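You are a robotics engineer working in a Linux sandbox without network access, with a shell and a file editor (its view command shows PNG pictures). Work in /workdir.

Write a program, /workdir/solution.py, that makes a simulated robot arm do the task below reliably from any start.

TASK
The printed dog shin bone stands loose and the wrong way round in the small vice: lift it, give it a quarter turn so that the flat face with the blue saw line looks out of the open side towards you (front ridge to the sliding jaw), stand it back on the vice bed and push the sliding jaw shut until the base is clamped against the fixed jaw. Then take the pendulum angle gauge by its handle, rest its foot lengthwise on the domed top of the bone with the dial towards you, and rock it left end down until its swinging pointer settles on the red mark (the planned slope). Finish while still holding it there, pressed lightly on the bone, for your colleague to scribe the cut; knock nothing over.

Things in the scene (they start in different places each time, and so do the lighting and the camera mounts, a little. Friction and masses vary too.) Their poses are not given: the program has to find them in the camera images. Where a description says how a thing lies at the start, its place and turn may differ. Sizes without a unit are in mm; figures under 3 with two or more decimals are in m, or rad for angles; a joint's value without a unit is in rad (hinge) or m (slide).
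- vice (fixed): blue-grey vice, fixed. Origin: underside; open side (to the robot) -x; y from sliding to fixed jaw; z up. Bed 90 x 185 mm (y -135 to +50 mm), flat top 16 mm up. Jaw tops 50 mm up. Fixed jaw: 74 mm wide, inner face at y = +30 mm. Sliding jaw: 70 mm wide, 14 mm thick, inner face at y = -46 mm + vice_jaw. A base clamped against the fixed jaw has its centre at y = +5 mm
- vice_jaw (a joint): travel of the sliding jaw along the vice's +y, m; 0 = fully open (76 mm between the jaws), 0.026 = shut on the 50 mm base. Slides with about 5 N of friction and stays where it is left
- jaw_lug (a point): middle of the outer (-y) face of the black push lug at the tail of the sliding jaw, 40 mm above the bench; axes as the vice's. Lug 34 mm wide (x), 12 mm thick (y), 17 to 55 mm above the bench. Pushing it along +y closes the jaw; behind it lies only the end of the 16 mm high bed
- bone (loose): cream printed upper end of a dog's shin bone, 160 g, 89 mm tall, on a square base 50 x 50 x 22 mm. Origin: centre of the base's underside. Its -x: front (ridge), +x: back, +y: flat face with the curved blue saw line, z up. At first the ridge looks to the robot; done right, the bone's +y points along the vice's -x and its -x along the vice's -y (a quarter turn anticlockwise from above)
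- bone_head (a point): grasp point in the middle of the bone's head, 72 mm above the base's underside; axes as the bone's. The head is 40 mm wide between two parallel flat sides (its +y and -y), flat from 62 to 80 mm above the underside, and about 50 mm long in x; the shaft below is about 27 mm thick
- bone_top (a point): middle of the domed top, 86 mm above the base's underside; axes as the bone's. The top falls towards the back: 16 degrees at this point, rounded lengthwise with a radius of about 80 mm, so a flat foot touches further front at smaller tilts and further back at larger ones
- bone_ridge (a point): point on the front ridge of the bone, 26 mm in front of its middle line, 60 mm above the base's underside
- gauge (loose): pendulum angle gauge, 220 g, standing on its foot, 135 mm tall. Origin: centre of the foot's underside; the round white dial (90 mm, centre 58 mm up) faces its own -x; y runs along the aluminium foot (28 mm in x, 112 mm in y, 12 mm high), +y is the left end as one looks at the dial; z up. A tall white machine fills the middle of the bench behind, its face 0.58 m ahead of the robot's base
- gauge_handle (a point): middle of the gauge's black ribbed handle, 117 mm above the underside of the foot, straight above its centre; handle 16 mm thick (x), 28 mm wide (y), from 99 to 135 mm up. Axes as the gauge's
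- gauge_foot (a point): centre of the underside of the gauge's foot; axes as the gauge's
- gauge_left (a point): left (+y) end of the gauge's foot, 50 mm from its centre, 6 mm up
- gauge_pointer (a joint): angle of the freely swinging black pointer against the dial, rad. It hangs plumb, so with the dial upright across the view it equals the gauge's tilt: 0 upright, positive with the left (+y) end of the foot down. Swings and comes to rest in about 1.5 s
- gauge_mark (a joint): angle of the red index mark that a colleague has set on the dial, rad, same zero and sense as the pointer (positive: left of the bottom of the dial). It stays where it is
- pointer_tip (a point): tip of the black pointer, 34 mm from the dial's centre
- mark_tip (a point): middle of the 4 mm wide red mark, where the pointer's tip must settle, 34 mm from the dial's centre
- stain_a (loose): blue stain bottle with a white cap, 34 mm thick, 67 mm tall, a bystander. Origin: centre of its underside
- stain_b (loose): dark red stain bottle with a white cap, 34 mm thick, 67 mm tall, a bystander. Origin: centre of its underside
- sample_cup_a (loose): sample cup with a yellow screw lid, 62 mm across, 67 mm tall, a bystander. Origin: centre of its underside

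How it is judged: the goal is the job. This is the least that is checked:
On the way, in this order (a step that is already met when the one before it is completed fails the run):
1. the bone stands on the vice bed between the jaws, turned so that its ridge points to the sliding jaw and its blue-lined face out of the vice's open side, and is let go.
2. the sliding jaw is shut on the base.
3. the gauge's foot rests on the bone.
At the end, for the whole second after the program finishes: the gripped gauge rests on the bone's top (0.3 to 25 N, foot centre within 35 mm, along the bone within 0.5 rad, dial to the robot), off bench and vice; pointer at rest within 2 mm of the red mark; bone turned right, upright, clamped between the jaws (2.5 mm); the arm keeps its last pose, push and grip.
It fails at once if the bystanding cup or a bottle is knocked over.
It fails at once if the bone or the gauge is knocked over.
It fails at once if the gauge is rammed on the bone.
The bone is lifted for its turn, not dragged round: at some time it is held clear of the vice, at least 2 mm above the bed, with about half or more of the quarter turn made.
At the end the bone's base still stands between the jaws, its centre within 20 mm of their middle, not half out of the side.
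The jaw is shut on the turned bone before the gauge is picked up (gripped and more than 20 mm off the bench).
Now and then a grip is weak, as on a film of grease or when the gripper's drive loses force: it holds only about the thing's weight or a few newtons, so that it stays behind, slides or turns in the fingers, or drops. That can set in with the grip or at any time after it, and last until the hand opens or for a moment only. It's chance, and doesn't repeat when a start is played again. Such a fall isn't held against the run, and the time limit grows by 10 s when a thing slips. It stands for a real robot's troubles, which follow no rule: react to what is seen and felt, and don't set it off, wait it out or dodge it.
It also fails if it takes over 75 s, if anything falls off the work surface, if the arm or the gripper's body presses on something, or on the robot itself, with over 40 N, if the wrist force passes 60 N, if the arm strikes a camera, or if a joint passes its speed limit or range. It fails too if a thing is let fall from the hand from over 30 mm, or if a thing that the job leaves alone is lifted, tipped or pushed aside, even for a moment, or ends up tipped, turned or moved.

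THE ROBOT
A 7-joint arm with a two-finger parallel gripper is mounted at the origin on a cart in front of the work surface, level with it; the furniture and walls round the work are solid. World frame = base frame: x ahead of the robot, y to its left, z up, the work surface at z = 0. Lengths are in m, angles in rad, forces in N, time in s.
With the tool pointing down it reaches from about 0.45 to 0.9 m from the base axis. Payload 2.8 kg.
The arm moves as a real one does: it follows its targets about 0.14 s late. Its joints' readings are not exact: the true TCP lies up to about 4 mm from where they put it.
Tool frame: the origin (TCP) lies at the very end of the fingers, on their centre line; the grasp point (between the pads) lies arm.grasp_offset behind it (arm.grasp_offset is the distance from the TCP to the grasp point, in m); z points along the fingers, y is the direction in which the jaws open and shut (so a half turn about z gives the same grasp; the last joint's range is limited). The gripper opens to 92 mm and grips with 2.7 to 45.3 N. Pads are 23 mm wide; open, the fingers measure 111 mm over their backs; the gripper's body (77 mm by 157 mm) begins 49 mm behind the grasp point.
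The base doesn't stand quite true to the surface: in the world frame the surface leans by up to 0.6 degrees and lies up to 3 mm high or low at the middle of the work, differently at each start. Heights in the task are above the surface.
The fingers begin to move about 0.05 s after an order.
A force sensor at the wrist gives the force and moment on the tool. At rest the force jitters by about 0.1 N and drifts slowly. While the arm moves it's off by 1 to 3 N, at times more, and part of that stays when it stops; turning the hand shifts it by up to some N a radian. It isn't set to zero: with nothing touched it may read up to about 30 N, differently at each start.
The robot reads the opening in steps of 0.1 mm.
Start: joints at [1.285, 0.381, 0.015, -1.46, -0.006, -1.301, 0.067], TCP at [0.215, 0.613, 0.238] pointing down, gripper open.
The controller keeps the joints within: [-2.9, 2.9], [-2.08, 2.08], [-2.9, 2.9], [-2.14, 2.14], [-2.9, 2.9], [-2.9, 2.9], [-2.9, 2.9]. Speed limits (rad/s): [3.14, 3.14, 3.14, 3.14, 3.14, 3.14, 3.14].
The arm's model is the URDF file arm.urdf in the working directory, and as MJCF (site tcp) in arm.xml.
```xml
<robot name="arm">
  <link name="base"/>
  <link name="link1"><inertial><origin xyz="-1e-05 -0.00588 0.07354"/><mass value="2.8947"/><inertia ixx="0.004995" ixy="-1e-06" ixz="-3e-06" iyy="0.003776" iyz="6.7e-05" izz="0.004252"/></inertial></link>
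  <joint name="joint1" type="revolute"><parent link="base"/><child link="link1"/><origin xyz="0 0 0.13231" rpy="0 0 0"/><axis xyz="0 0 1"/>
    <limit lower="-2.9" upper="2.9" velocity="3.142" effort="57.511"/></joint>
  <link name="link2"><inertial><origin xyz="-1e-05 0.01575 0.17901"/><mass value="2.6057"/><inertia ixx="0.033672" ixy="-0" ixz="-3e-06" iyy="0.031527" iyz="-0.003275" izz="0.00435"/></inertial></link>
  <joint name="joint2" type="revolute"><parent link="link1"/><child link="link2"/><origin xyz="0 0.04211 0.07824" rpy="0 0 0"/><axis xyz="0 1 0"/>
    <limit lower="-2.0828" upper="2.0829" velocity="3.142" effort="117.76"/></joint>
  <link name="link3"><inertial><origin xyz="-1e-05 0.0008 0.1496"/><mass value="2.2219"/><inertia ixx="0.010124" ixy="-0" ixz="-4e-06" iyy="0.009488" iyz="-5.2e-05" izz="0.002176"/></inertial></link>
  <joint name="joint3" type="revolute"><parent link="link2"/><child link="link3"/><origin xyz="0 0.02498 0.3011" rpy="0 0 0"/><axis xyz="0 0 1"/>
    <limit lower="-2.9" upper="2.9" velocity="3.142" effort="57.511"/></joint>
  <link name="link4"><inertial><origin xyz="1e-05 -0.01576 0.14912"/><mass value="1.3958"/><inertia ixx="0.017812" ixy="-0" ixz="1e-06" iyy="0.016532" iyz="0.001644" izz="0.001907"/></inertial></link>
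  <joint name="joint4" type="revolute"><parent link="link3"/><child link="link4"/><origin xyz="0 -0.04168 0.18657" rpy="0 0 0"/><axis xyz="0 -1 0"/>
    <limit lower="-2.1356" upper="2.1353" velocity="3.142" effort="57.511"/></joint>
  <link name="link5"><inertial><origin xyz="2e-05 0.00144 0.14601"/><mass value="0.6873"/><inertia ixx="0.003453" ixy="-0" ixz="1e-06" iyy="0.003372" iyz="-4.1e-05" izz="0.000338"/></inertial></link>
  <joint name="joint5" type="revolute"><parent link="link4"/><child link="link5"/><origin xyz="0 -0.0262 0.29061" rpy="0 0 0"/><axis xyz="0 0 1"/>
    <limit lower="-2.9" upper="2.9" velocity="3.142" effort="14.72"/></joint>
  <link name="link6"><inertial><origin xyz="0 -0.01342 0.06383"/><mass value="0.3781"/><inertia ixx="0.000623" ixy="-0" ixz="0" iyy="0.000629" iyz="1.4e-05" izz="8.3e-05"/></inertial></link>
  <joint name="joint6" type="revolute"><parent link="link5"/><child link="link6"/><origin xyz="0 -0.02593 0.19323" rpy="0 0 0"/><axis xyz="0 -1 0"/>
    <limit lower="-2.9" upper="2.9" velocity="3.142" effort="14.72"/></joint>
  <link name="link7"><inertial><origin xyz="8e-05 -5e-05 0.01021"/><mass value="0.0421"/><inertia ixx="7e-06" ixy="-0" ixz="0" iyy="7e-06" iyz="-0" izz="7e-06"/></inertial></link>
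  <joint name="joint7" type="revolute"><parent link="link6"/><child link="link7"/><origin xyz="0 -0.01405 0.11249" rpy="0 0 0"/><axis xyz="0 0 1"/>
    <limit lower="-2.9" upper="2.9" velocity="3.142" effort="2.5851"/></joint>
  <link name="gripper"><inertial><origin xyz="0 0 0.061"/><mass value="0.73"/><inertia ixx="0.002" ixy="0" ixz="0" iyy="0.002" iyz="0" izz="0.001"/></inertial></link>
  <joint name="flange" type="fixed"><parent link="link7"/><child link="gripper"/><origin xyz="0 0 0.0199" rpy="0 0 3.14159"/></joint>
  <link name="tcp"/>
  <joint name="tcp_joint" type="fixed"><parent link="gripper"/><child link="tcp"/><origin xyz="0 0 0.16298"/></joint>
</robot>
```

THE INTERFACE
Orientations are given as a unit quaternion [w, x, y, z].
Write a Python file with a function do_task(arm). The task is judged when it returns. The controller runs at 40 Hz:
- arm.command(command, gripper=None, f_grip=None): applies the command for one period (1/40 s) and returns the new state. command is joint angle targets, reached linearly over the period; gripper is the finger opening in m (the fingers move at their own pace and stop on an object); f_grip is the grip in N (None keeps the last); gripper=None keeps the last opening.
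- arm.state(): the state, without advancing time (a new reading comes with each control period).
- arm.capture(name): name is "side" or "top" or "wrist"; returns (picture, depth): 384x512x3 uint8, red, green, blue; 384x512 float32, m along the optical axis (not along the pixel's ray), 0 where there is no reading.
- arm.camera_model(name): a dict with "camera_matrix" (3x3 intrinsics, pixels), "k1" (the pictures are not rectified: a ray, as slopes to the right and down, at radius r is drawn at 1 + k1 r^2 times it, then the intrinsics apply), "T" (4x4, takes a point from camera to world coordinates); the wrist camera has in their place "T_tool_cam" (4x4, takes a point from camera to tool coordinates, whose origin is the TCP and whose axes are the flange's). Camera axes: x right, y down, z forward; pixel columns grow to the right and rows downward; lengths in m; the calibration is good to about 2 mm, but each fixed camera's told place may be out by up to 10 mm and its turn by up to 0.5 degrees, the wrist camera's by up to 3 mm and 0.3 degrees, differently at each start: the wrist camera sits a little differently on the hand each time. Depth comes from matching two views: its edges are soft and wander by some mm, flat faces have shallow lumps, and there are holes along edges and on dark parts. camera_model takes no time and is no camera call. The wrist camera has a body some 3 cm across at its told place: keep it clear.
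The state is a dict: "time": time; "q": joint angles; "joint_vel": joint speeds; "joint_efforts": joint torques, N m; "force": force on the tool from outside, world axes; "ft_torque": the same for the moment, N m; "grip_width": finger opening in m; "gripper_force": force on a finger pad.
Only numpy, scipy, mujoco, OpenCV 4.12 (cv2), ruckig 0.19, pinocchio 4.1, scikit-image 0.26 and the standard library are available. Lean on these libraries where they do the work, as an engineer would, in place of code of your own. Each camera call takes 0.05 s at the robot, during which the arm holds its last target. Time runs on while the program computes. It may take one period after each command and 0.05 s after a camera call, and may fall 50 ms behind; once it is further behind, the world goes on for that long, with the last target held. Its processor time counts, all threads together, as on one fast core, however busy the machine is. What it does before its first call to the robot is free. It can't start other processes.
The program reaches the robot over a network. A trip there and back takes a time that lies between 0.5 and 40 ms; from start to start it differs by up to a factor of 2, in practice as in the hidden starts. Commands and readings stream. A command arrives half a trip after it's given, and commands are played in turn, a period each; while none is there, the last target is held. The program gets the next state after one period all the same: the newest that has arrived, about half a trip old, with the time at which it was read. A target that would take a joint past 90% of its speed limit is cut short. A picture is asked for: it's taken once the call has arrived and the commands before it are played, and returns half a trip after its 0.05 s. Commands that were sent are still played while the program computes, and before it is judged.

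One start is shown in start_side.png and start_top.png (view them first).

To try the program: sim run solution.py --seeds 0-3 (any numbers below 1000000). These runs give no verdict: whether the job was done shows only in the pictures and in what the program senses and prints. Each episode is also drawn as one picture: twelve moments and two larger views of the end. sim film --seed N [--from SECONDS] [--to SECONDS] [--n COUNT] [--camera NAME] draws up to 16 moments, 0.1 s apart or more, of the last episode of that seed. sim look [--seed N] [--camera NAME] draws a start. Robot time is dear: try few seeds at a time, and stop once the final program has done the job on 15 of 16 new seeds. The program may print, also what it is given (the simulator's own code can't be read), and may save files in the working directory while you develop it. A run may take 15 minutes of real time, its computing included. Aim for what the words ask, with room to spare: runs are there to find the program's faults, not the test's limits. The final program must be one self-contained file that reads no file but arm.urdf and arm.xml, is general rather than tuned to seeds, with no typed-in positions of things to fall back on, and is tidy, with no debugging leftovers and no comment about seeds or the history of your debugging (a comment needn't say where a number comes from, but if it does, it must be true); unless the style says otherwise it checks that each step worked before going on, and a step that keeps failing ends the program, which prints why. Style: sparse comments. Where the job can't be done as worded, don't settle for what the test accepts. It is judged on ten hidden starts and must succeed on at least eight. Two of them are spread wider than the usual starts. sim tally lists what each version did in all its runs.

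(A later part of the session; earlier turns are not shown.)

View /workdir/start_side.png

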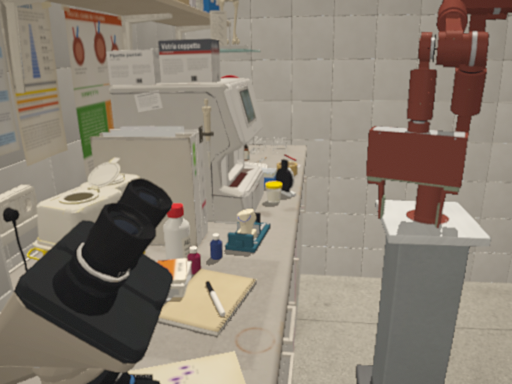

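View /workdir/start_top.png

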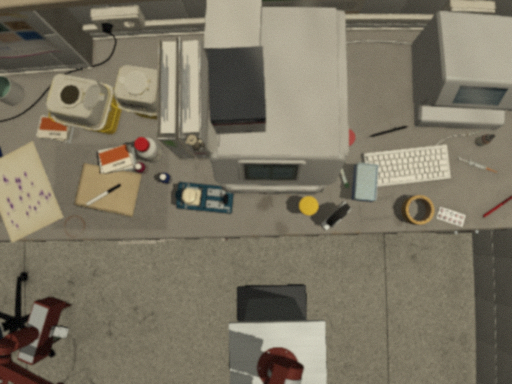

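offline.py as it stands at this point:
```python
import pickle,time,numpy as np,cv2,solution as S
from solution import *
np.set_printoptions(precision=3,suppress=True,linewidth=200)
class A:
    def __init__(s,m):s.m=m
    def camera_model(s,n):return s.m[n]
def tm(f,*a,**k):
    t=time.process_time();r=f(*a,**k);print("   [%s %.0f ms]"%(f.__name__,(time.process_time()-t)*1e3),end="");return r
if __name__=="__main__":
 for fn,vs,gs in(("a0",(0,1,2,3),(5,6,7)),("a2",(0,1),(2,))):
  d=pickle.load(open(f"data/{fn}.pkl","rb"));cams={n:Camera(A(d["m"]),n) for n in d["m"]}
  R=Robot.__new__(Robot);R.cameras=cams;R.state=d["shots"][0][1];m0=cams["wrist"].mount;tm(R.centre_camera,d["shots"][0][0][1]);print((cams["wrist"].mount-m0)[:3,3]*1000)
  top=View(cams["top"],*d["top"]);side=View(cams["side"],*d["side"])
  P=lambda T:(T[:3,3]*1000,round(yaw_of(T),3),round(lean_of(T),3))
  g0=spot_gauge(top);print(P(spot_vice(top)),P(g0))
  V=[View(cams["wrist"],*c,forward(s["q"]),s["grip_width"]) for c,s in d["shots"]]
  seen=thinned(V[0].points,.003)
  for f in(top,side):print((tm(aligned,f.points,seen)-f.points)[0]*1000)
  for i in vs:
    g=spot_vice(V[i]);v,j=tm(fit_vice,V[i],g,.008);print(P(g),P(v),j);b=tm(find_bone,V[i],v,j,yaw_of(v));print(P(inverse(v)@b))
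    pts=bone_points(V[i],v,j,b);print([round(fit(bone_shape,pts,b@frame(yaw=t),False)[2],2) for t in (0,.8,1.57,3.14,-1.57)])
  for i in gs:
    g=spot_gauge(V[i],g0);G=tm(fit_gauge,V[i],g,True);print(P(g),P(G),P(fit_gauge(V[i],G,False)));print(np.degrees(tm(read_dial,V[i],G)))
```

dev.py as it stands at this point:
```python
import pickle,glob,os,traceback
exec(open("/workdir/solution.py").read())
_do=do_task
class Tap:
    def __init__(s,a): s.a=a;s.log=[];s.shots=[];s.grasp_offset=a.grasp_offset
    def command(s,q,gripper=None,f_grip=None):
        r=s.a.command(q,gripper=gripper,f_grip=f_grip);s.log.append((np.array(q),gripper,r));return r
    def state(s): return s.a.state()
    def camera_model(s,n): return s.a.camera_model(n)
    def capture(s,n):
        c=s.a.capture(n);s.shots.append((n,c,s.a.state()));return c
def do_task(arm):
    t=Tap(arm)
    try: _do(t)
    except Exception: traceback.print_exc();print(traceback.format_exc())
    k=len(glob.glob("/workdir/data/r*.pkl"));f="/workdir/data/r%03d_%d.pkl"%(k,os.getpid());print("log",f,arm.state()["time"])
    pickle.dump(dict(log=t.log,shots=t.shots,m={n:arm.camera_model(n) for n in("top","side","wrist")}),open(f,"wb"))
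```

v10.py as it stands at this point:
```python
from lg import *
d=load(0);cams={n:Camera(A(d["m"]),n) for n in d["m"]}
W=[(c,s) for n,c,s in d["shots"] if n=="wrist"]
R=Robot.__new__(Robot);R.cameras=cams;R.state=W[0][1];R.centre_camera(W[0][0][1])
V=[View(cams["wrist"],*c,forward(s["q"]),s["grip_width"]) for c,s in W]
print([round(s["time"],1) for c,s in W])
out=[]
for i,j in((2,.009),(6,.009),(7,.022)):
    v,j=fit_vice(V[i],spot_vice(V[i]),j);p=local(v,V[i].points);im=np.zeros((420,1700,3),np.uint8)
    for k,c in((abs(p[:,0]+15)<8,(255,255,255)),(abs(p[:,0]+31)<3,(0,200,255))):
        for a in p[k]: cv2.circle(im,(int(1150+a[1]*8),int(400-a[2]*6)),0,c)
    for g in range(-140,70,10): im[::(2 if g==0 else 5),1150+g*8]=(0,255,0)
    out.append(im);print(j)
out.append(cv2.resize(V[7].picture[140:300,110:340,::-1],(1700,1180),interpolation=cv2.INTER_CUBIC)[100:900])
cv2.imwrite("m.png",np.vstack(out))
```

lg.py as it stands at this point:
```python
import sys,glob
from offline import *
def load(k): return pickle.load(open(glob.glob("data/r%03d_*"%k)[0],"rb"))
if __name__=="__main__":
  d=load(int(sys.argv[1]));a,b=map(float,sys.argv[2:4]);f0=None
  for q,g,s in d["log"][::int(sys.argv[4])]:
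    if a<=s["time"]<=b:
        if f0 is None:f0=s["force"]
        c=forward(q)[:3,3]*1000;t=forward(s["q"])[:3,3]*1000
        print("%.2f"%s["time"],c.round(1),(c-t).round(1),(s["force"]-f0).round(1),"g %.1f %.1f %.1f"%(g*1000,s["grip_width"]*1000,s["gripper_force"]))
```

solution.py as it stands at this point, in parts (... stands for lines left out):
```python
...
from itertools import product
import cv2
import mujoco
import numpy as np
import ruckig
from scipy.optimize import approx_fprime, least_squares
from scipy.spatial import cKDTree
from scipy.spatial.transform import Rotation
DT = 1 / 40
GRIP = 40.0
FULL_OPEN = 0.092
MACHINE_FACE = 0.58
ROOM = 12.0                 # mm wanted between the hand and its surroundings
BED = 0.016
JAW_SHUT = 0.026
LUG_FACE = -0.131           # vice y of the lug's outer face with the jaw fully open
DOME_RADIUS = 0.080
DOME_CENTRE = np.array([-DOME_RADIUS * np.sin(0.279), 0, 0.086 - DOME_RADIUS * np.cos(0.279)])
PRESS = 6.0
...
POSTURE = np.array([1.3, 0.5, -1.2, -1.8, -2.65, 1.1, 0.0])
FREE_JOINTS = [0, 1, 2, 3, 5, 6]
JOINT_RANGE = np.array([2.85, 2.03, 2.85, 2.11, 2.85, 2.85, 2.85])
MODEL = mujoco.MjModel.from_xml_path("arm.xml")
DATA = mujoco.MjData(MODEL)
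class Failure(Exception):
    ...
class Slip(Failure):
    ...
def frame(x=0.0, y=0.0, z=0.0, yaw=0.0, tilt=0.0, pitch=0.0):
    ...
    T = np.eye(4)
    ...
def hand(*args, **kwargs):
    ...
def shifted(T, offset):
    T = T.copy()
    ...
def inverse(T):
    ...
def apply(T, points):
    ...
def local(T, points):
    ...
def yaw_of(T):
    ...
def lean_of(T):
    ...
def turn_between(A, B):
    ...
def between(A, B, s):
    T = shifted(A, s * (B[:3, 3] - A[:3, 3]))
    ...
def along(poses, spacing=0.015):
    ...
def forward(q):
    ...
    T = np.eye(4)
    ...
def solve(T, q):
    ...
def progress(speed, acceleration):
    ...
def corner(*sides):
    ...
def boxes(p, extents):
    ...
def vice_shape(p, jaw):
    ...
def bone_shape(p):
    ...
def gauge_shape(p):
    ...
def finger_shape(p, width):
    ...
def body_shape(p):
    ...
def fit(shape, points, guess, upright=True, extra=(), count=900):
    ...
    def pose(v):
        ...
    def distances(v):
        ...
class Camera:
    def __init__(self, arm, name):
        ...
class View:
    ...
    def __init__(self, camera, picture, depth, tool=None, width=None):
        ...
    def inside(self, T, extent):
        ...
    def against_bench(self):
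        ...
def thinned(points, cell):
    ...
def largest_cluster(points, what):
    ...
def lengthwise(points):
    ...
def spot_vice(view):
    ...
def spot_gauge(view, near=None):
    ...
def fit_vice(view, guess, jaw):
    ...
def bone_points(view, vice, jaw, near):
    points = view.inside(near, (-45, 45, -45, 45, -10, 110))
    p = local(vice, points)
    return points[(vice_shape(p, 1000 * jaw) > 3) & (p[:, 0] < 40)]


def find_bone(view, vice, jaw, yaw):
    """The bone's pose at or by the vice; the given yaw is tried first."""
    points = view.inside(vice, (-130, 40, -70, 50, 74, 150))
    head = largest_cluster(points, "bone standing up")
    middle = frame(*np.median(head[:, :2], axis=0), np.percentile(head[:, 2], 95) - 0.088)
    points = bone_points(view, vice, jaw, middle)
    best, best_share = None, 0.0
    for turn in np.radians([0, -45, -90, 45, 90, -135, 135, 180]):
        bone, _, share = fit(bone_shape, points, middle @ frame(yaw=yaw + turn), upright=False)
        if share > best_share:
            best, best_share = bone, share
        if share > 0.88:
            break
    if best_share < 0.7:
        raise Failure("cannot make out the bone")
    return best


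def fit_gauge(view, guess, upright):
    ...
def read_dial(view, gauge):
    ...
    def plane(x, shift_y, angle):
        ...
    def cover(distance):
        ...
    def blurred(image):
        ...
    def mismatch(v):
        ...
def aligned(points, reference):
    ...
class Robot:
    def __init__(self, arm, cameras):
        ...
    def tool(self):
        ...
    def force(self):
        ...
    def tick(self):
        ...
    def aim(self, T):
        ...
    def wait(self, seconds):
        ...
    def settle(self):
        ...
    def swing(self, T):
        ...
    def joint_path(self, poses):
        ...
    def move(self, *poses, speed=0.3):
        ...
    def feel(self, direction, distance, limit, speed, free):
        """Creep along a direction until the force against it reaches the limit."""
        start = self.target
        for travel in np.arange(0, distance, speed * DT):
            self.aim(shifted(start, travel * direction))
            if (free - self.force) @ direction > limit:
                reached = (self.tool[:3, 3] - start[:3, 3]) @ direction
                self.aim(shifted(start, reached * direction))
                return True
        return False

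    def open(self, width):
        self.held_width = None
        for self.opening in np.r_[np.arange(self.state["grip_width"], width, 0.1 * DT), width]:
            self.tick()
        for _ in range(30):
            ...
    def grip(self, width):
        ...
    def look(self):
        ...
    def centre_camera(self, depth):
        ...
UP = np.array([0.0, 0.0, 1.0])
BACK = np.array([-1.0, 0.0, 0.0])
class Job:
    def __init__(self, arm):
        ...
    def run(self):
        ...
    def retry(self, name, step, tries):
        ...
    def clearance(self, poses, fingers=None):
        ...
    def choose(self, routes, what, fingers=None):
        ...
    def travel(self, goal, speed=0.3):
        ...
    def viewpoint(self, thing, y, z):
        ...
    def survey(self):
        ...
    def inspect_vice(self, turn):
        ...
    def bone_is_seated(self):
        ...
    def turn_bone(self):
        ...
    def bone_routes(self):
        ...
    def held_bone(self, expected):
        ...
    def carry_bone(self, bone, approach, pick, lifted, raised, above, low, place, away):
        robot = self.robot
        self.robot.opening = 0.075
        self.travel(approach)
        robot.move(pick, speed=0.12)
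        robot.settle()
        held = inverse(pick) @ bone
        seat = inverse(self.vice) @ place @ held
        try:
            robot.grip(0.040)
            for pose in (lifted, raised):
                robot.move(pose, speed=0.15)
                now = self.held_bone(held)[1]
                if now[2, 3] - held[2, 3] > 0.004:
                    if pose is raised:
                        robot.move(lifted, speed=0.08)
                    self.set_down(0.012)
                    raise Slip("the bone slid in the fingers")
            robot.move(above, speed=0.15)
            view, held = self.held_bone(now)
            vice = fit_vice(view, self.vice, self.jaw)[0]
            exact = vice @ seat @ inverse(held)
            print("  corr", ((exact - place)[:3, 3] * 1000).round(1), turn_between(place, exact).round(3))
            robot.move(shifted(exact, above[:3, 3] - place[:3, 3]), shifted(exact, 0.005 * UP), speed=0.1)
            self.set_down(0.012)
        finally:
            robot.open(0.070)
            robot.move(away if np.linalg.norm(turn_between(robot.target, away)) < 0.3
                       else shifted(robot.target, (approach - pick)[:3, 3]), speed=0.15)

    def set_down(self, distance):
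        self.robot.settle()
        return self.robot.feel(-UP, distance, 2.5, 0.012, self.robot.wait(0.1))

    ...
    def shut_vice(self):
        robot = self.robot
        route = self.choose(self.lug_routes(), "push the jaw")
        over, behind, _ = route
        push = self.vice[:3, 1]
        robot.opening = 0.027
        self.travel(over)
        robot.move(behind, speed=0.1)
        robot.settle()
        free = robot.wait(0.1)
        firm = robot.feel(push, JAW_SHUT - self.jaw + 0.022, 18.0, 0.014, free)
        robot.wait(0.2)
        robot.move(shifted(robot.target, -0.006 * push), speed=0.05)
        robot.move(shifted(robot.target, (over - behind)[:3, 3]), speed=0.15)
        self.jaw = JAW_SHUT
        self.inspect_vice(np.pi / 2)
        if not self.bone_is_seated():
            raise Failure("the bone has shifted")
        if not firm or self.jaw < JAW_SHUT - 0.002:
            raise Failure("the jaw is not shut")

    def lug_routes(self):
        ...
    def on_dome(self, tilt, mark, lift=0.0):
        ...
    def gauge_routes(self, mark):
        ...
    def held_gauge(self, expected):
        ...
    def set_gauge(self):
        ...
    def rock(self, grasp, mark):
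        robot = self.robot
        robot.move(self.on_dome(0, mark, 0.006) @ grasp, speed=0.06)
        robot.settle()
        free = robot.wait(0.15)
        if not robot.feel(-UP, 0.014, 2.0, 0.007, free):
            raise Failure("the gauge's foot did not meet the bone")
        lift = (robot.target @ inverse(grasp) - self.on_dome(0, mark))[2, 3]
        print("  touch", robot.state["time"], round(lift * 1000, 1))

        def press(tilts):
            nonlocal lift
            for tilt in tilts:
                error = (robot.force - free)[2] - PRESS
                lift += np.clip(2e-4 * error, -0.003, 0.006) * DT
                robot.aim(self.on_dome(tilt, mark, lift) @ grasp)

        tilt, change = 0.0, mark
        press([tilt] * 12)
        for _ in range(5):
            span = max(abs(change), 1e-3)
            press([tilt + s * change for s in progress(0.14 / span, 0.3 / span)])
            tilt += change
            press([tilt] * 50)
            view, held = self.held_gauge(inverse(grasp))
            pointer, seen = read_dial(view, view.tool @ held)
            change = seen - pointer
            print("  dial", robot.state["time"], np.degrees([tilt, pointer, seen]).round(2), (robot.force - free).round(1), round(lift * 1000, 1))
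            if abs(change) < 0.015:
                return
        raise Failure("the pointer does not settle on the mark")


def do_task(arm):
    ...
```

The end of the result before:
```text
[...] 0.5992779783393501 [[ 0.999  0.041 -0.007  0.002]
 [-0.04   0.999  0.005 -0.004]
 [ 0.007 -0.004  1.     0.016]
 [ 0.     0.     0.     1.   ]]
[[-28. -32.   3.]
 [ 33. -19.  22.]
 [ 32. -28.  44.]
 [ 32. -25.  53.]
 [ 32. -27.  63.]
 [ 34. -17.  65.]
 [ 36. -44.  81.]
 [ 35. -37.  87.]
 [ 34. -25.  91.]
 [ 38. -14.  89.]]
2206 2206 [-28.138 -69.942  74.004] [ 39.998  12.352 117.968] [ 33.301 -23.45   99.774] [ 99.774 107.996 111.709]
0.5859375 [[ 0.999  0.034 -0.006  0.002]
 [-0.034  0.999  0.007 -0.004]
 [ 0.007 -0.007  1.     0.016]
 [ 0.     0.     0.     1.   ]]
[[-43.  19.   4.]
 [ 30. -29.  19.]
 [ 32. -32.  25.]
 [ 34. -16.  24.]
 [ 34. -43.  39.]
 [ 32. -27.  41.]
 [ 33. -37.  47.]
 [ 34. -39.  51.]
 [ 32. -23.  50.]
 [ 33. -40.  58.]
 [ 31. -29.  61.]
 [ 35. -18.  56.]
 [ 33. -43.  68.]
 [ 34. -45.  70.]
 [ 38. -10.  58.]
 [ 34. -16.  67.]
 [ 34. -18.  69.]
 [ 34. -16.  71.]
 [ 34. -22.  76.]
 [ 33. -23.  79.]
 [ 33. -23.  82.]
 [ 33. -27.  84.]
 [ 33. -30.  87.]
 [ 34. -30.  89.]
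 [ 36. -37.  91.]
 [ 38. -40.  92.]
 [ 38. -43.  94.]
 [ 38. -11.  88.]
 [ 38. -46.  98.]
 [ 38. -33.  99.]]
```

```bash
cd /workdir; python - <<'E'
s=open("solution.py").read()
def rep(a,b):
    global s
    assert s.count(a)==1,a
    s=s.replace(a,b)
rep("(-45, 45, -45, 45, -10, 110))","(-38, 38, -38, 38, -10, 110))")
rep("(p[:, 0] < 40)","(p[:, 0] < 26)")
rep("(-130, 40, -70, 50, 74, 150)","(-130, 20, -50, 45, 74, 150)")
rep('''            if (free - self.force) @ direction > limit:
                reached = (self.tool[:3, 3] - start[:3, 3]) @ direction
                self.aim(shifted(start, reached * direction))
                return True
        return False
''','''            if (free - self.force) @ direction > limit:
                return True
        return False

    def ease(self, direction, preload=0.0):
        """Take back the push along a direction, leaving the hand where it is."""
        lead = (self.target - self.tool)[:3, 3] @ direction
        start = self.target
        for s in np.linspace(0, 1, int(abs(lead) / 0.002) + 2)[1:]:
            self.aim(shifted(start, s * (preload - lead) * direction))
''')
rep('''            robot.move(shifted(exact, above[:3, 3] - place[:3, 3]), shifted(exact, 0.005 * UP), speed=0.1)
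            self.set_down(0.012)
''','''            robot.move(shifted(exact, (above - place)[:3, 3]), shifted(exact, 0.004 * UP), speed=0.1)
            # The base can jam on the bed when the jaw shoves it, so it goes against the fixed jaw now.
            robot.settle()
            free, leftward = robot.wait(0.1), vice[:3, 1]
            robot.feel(leftward, 0.018, 3.0, 0.014, free)
            robot.ease(leftward, 0.002)
            robot.feel(-UP, 0.014, 5.0, 0.012, free)
            robot.ease(-UP)
''')
rep('''        return self.robot.feel(-UP, distance, 2.5, 0.012, self.robot.wait(0.1))
''','''        self.robot.feel(-UP, distance, 3.0, 0.012, self.robot.wait(0.1))
        self.robot.ease(-UP)
''')
rep('''        firm = robot.feel(push, JAW_SHUT - self.jaw + 0.022, 18.0, 0.014, free)
        robot.wait(0.2)
        robot.move(shifted(robot.target, -0.006 * push), speed=0.05)
''','''        firm = robot.feel(push, JAW_SHUT - self.jaw + 0.035, 18.0, 0.025, free)
        robot.wait(0.15)
        robot.ease(push, -0.006)
        robot.wait(0.15)
''')
rep('''            raise Failure("the gauge's foot did not meet the bone")
''','''            raise Failure("the gauge's foot did not meet the bone")
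        robot.ease(-UP, 0.001)
''')
rep("np.clip(2e-4 * error, -0.003, 0.006)","np.clip(6e-4 * error, -0.004, 0.008)")
rep("feel(-UP, 0.014, 2.0, 0.007, free)","feel(-UP, 0.018, 2.0, 0.009, free)")
open("solution.py","w").write(s)
E
OMP_NUM_THREADS=1 python offline.py | tail -9; sim run dev.py --seeds 0
```

```text
   [aligned 49 ms][-11.229 -10.07    9.63 ]
   [fit_vice 26 ms](array([548.07 , 177.674,   0.   ]), np.float64(-0.18), np.float64(0.0)) (array([550.62 , 176.252,   2.377]), np.float64(-0.186), np.float64(0.0)) 0.005413518223154476
   [find_bone 21 ms](array([ 2.203, -4.024, 15.811]), np.float64(-0.037), np.float64(0.017))
[np.float64(0.94), np.float64(0.94), np.float64(0.69), np.float64(0.63), np.float64(0.69)]
   [fit_vice 22 ms](array([550.147, 176.044,   0.   ]), np.float64(-0.192), np.float64(0.0)) (array([552.195, 176.612,   2.03 ]), np.float64(-0.19), np.float64(0.0)) 0.006014671074928624
   [find_bone 21 ms](array([ 2.103, -4.03 , 15.789]), np.float64(-0.04), np.float64(0.016))
[np.float64(0.96), np.float64(0.96), np.float64(0.73), np.float64(0.63), np.float64(0.66)]
   [fit_gauge 10 ms](array([ 496.78 , -291.957,    0.   ]), np.float64(-0.042), np.float64(0.0)) (array([ 496.558, -294.071,   -1.339]), np.float64(-0.031), np.float64(0.0)) (array([ 496.298, -293.086,   -1.438]), np.float64(-0.031), np.float64(0.016))
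   [read_dial 33 ms][ 0.117 15.199]
seed 0: ran (35.49 s, 0.72 s of it while the program computed)
  peaks (forces smoothed over 0.04 s; joint_speed as a share of its limit): {'wrist_N': 24.82, 'joint_speed': 0.81}
  printed:
      room move 12.0
      vice 5.0083 [0.5233 0.2118 0.0051] -0.207 0.009 bone [ 0.0042 -0.0022  0.0155] 0.012 0.009
      room turn the bone 12.0
      room move 12.0
      held 0.99 [-0.3  0.5 -0.4] [-0.006  0.005 -0.011]
      held 0.98 [-0.3  0.4 -0.4] [-0.004  0.006 -0.011]
      held 0.99 [-0.1 -0.7 -0. ] [ 0.005 -0.     0.015]
      corr [ 0.4  1.3 -0.7] [ 0.006 -0.    -0.02 ]
      room move 12.0
      vice 17.3167 [0.523  0.2106 0.0052] -0.207 0.0098 bone [0.0035 0.0053 0.0155] 1.559 0.016
      room push the jaw 12.0
      room move 12.0
      room move 12.0
      vice 23.3083 [0.5234 0.2119 0.0053] -0.206 0.0233 bone [0.0037 0.0025 0.0155] 1.561 0.016
    23.3 s, shutting the vice: the jaw is not shut
      room push the jaw 12.0
      room move 12.0
      room move 12.0
      vice 28.6833 [0.5234 0.2115 0.0053] -0.205 0.0225 bone [0.0035 0.0027 0.0155] 1.571 0.016
    28.7 s, shutting the vice: the jaw is not shut
      room push the jaw 12.0
      room move 12.0
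      room move 12.0
      vice 34.1 [0.5236 0.2123 0.0053] -0.207 0.0223 bone [0.0034 0.0016 0.0155] 1.56 0.014
    34.1 s, shutting the vice: the jaw is not shut
    Stopped: shutting the vice failed 3 times
    log /workdir/data/r001_2192.pkl 34.1
seed 0 drawn, picture: /workdir/pics/film_6_0.png
1 run
```

```bash
cd /workdir; sed -i 's/load(0)/load(1)/; s/^out.append(cv2.resize.*/out.append(np.hstack([cv2.resize(V[i].picture[150:260,220:320,::-1],(850,935),interpolation=cv2.INTER_CUBIC) for i in (6,7)]))/' v10.py; python v10.py; python lg.py 1 12.5 22 4
```

View /workdir/m.png

```text
[0.2, 3.5, 5.0, 8.6, 9.6, 11.4, 17.3, 23.3, 28.7, 34.1]
0.009406785899281447
0.01053535907061844
0.022295923736902756
12.51 [522.8 210.2  83.7] [ 2.5  0.5 -4.1] [0. 0. 0.] g 0.0 39.8 40.0
12.61 [523.  210.2  83.4] [-0.7  2.2 -1.4] [-0.1 -0.6  0.2] g 0.0 39.8 40.0
12.71 [523.  210.2  83.4] [-1.2  1.4 -0.4] [-0.  -0.7  0.4] g 0.0 39.8 40.0
12.81 [523.  210.2  83.4] [-0.7  0.7 -0.1] [ 0.1 -0.3  0.4] g 0.0 39.8 40.0
12.91 [523.  210.2  83.4] [-0.  -0.1 -0.1] [-0.  -0.8  0.3] g 0.0 39.8 40.0
13.01 [523.3 211.5  83.4] [ 1.1  0.3 -0.1] [ 0.2 -1.1  0.5] g 0.0 39.8 40.0
13.11 [523.7 212.9  83.4] [ 1.5  0.8 -0. ] [ 0.1 -0.6  0.3] g 0.0 39.8 40.0
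13.21 [524.  214.3  83.4] [ 1.2  1.2 -0.1] [ 0.1 -0.8  0.5] g 0.0 39.8 40.0
13.31 [524.3 215.6  83.4] [ 0.9  1.6 -0. ] [-0.  -0.8  0.3] g 0.0 39.8 40.0
13.41 [524.6 217.   83.4] [0.7 2.4 0.1] [-0.8 -1.8  0.5] g 0.0 39.8 40.0
13.51 [524.9 218.3  83.4] [-0.1  4.2  0.2] [-0.5 -0.9  0.3] g 0.0 39.8 40.0
13.61 [525.3 219.7  83.4] [-0.4  5.3  0. ] [-0.4 -3.7  0.9] g 0.0 39.8 40.0
13.71 [524.6 216.7  83.4] [-1.1  2.   0.2] [-0.6 -5.4  0.9] g 0.0 39.8 40.0
13.81 [524.6 216.7  82.2] [-1.1  2.  -1. ] [-0.5 -5.4  0.7] g 0.0 39.8 40.0
13.91 [524.6 216.7  81. ] [-1.2  1.8 -2. ] [-1.4 -6.7  1.6] g 0.0 39.8 40.0
14.01 [524.6 216.7  79.8] [-1.1  1.5 -2.6] [-1.5 -7.7  1.9] g 0.0 39.8 40.0
14.11 [524.6 216.7  78.6] [-1.   1.5 -2.9] [-1.5 -7.9  2. ] g 0.0 39.8 40.0
14.21 [524.6 216.7  77.4] [-0.9  1.4 -3.1] [-1.5 -8.1  2. ] g 0.0 39.8 40.0
14.31 [524.6 216.7  78.3] [-0.9  1.5 -1.8] [-3.8 -8.9  8.7] g 0.0 39.8 40.0
14.41 [524.6 216.7  80.2] [-1.   1.6  0.1] [-4.3 -8.7  9.3] g 44.8 39.8 40.0
14.51 [524.6 216.7  80.2] [-1.9 -3.  -0.2] [ 0.1 -0.2  3.3] g 54.8 45.1 0.0
14.61 [524.6 216.7  80.2] [ 0.7 -4.5 -0.1] [ 0.1 -0.8  2.4] g 64.8 54.5 0.0
14.71 [524.6 216.7  80.2] [-0.4 -4.4 -0.1] [ 0.  -0.6  2.2] g 70.0 64.5 0.0
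14.81 [524.6 216.8  80.2] [ 0.2 -4.3 -0. ] [ 0.1 -0.5  2.5] g 70.0 69.4 0.0
14.91 [524.7 217.6  81.8] [ 1.3 -2.7  1.6] [-0.6 -0.7  2.2] g 70.0 69.9 0.0
15.01 [525.3 220.3  87.1] [1.7 1.5 6.3] [-0.2 -0.8  2. ] g 70.0 70.0 0.0
15.11 [526.2 224.8  95.9] [ 1.9  7.6 11.8] [-0.4 -0.4  2.2] g 70.0 70.0 0.0
15.21 [527.2 230.1 106.3] [ 0.1 10.1 14.5] [-0.2 -1.   2.2] g 70.0 70.0 0.0
15.31 [528.1 234.6 115.1] [ 0.2  8.7 13.6] [-0.5 -0.7  1.9] g 70.0 70.0 0.0
15.41 [528.7 237.3 120.4] [0.5 5.1 9.3] [ 0.1 -1.1  3. ] g 70.0 70.0 0.0
15.51 [528.8 238.1 122. ] [1.3 0.2 4.2] [-0.1 -0.5  2.5] g 70.0 70.0 0.0
15.61 [528.8 238.2 122.1] [ 1.4 -0.9  0.9] [ 0.2 -0.7  2.4] g 92.0 70.0 0.0
15.71 [528.1 237.9 122.5] [ 0.2 -1.   0.2] [ 0.3 -0.5  2.5] g 92.0 82.1 0.0
15.81 [525.8 237.  123.6] [-2.2 -1.6  1.1] [-0.2 -0.7  2.3] g 92.0 90.4 0.0
15.91 [521.8 235.5 125.6] [-7.1 -2.6  2.5] [ 0.3 -0.1  1.9] g 92.0 91.5 0.0
16.01 [516.5 233.5 128.3] [-9.6 -2.9  3.7] [-0.4 -0.4  2.8] g 92.0 91.6 0.0
16.11 [510.9 231.4 131.1] [-10.4  -2.2   4.1] [-0.1 -0.6  2.7] g 92.0 91.6 0.0
16.21 [505.3 229.3 133.9] [-10.1  -1.8   4.1] [-0.3 -1.   1.9] g 92.0 91.6 0.0
16.31 [499.7 227.1 136.7] [-10.1  -2.    4. ] [-0.7 -1.   2.4] g 92.0 91.6 0.0
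16.41 [494.1 225.  139.6] [-10.1  -2.    3.9] [-1.4 -0.7  2.6] g 92.0 91.6 0.0
16.51 [488.5 222.9 142.4] [-10.1  -2.1   3.9] [-0.8  0.3  2.6] g 92.0 91.6 0.0
16.61 [482.9 220.8 145.2] [-10.   -2.2   3.8] [-1.  -0.   2.1] g 92.0 91.6 0.0
16.71 [478.2 219.  147.6] [-9.1 -2.   3.3] [-1.4  0.8  2.2] g 92.0 91.6 0.0
16.81 [475.  217.8 149.2] [-6.8 -2.3  2.1] [-1.1  0.5  2.6] g 92.0 91.6 0.0
16.91 [473.6 217.2 149.9] [-4.  -2.7  0.4] [-1.   0.4  2. ] g 92.0 91.6 0.0
17.01 [473.3 217.2 150. ] [-2.1 -1.9 -1. ] [-1.2  0.3  2.4] g 92.0 91.6 0.0
17.11 [473.3 217.2 150. ] [-1.3 -1.5 -1.5] [-1.2  1.   2.7] g 92.0 91.6 0.0
17.21 [473.3 217.2 150. ] [-0.7 -0.9 -1.1] [-1.2  0.8  2. ] g 92.0 91.6 0.0
17.42 [473.4 217.  149.9] [-0.2 -0.3 -0.4] [-1.3  0.6  2. ] g 27.0 91.6 0.0
17.52 [474. 214. 148.] [ 0.6 -3.2 -2.2] [-1.3  0.8  2.1] g 27.0 79.4 0.0
17.62 [476.2 204.3 141.7] [  2.1 -10.2  -6.8] [-1.3  1.4  2.2] g 27.0 55.4 0.0
17.72 [480.1 187.5 130.8] [  4.5 -20.4 -12.5] [-2.3  1.9  2.5] g 27.0 32.6 0.0
17.82 [485.2 164.8 116. ] [  6.5 -29.6 -18. ] [-1.3  1.1  2.6] g 27.0 27.8 0.0
17.92 [490.6 140.8 100.5] [  7.5 -33.4 -20.3] [-1.   1.9  2.3] g 27.0 27.1 0.0
18.02 [495.2 120.7  87.4] [  7.  -30.3 -18.3] [-2.1  1.1  1.7] g 27.0 27.0 0.0
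18.12 [498.2 107.4  78.8] [  4.7 -19.7 -13.2] [-1.4 -0.9  1.8] g 27.0 27.0 0.0
18.22 [499.6 101.2  74.8] [ 1.3 -9.  -7.2] [-1.7 -0.6  1.9] g 27.0 27.0 0.0
18.32 [499.8 100.3  74.2] [-0.4 -0.3 -1.8] [-1.1  0.3  2.1] g 27.0 27.0 0.0
18.42 [499.8 100.3  73.8] [-1.   2.9 -0. ] [-1.4  0.5  2.3] g 27.0 27.0 0.0
18.52 [499.8 100.3  71.2] [-1.   2.3 -2.1] [-1.3  0.7  2.5] g 27.0 27.0 0.0
18.62 [499.8 100.3  65.6] [-0.4  0.8 -6.1] [-1.4  0.9  2.5] g 27.0 27.0 0.0
18.72 [499.8 100.3  58.3] [ -0.2  -1.7 -10.1] [-1.3  0.8  2.5] g 27.0 27.0 0.0
18.82 [499.8 100.3  51.7] [  1.1  -2.2 -11. ] [-1.5  1.6  2.5] g 27.0 27.0 0.0
18.92 [499.8 100.3  47.5] [ 0.7 -1.4 -8.1] [-0.9  0.9  2.2] g 27.0 27.0 0.0
19.02 [499.8 100.3  46.3] [ 0.3 -0.6 -4. ] [-1.3  0.5  1.9] g 27.0 27.0 0.0
19.12 [499.8 100.3  46.2] [ 0.2 -0.1 -1.3] [-1.3  0.8  2.4] g 27.0 27.0 0.0
19.22 [499.8 100.3  46.2] [ 0.   0.2 -0.4] [-1.3  1.   2.4] g 27.0 27.0 0.0
19.32 [500.  100.9  46.2] [ 0.1  0.8 -0.2] [-1.3  0.9  2.3] g 27.0 27.0 0.0
19.42 [500.5 103.4  46.2] [ 0.6  3.  -0. ] [-1.3  0.8  2.4] g 27.0 27.0 0.0
19.52 [501.  105.8  46.2] [1.2 4.7 0.5] [-1.2  0.7  2.5] g 27.0 27.0 0.0
19.62 [501.5 108.3  46.2] [1.5 5.5 1. ] [-1.2  0.9  2.3] g 27.0 27.0 0.0
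19.72 [502.  110.7  46.2] [1.3 5.  0.9] [-1.5  0.7  2.5] g 27.0 27.0 0.0
19.82 [502.5 113.1  46.2] [1.5 6.5 0.6] [-2.  -0.9  2.9] g 27.0 27.0 0.0
19.92 [503.  115.6  46.2] [1.6 8.  0.7] [-2.9 -4.3  2.4] g 27.0 27.0 2.6
20.02 [503.6 118.   46.2] [1.8 9.  0.6] [-3.  -4.3  1.6] g 27.0 27.0 2.7
20.12 [504.1 120.5  46.2] [1.9 9.3 0.6] [-3.  -4.5  1.9] g 27.0 27.1 2.7
20.22 [504.6 122.9  46.2] [1.8 9.2 0.6] [-3.2 -4.5  2. ] g 27.0 27.1 2.7
20.32 [505.1 125.4  46.2] [1.8 9.2 0.6] [-2.8 -4.4  2. ] g 27.0 27.1 2.7
20.42 [505.6 127.8  46.2] [1.8 9.2 0.6] [-2.8 -4.4  2. ] g 27.0 27.1 2.7
20.52 [506.1 130.3  46.2] [1.7 9.2 0.6] [-2.9 -4.5  2.1] g 27.0 27.1 2.7
20.62 [506.6 132.7  46.2] [1.9 9.8 0.6] [-3.3 -7.   3.4] g 27.0 27.1 4.0
20.72 [507.2 135.2  46.2] [ 2.3 12.2  0.7] [ -5.2 -11.4   6.3] g 27.0 27.1 6.3
20.82 [507.7 137.6  46.2] [ 2.8 14.5  0.8] [ -7.2 -14.5   9. ] g 27.0 27.1 8.1
20.92 [508.1 139.4  46.2] [ 3.1 16.3  0.8] [ -9.3 -17.3  11.2] g 27.0 27.2 9.6
21.02 [508.1 139.4  46.2] [ 3.1 16.2  0.9] [-10.5 -18.9  12.9] g 27.0 27.2 10.6
21.12 [506.5 132.1  46.2] [1.5 8.9 0.9] [-10.6 -18.5  12.6] g 27.0 27.2 10.5
21.22 [504.5 122.3  46.2] [-0.6 -0.6  0.8] [ -9.4 -10.   10.4] g 27.0 27.1 6.2
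21.32 [503.4 117.4  46.2] [-1.4 -5.3  0.7] [-4.2 -3.4  6.2] g 27.0 27.1 2.5
21.42 [503.4 117.4  46.2] [-2.  -3.4  0.5] [-1.2  1.   2.5] g 27.0 27.0 0.0
21.52 [503.4 117.4  46.8] [-1.8 -2.3  1. ] [-1.4  0.8  2.3] g 27.0 27.0 0.0
21.62 [503.4 117.4  50.6] [-0.9 -2.5  4.4] [-1.2  1.1  1.9] g 27.0 27.0 0.0
21.72 [503.4 117.4  58.1] [ 0.5 -1.6  9.8] [-1.   0.9  2.2] g 27.0 27.0 0.0
21.82 [503.4 117.4  66.4] [ 3.  -0.6 12.7] [-2.5  1.4  2.8] g 27.0 27.0 0.0
21.92 [503.4 117.4  72.3] [ 1.5 -0.  10.3] [-1.3  0.9  3.1] g 27.0 27.0 0.0
```

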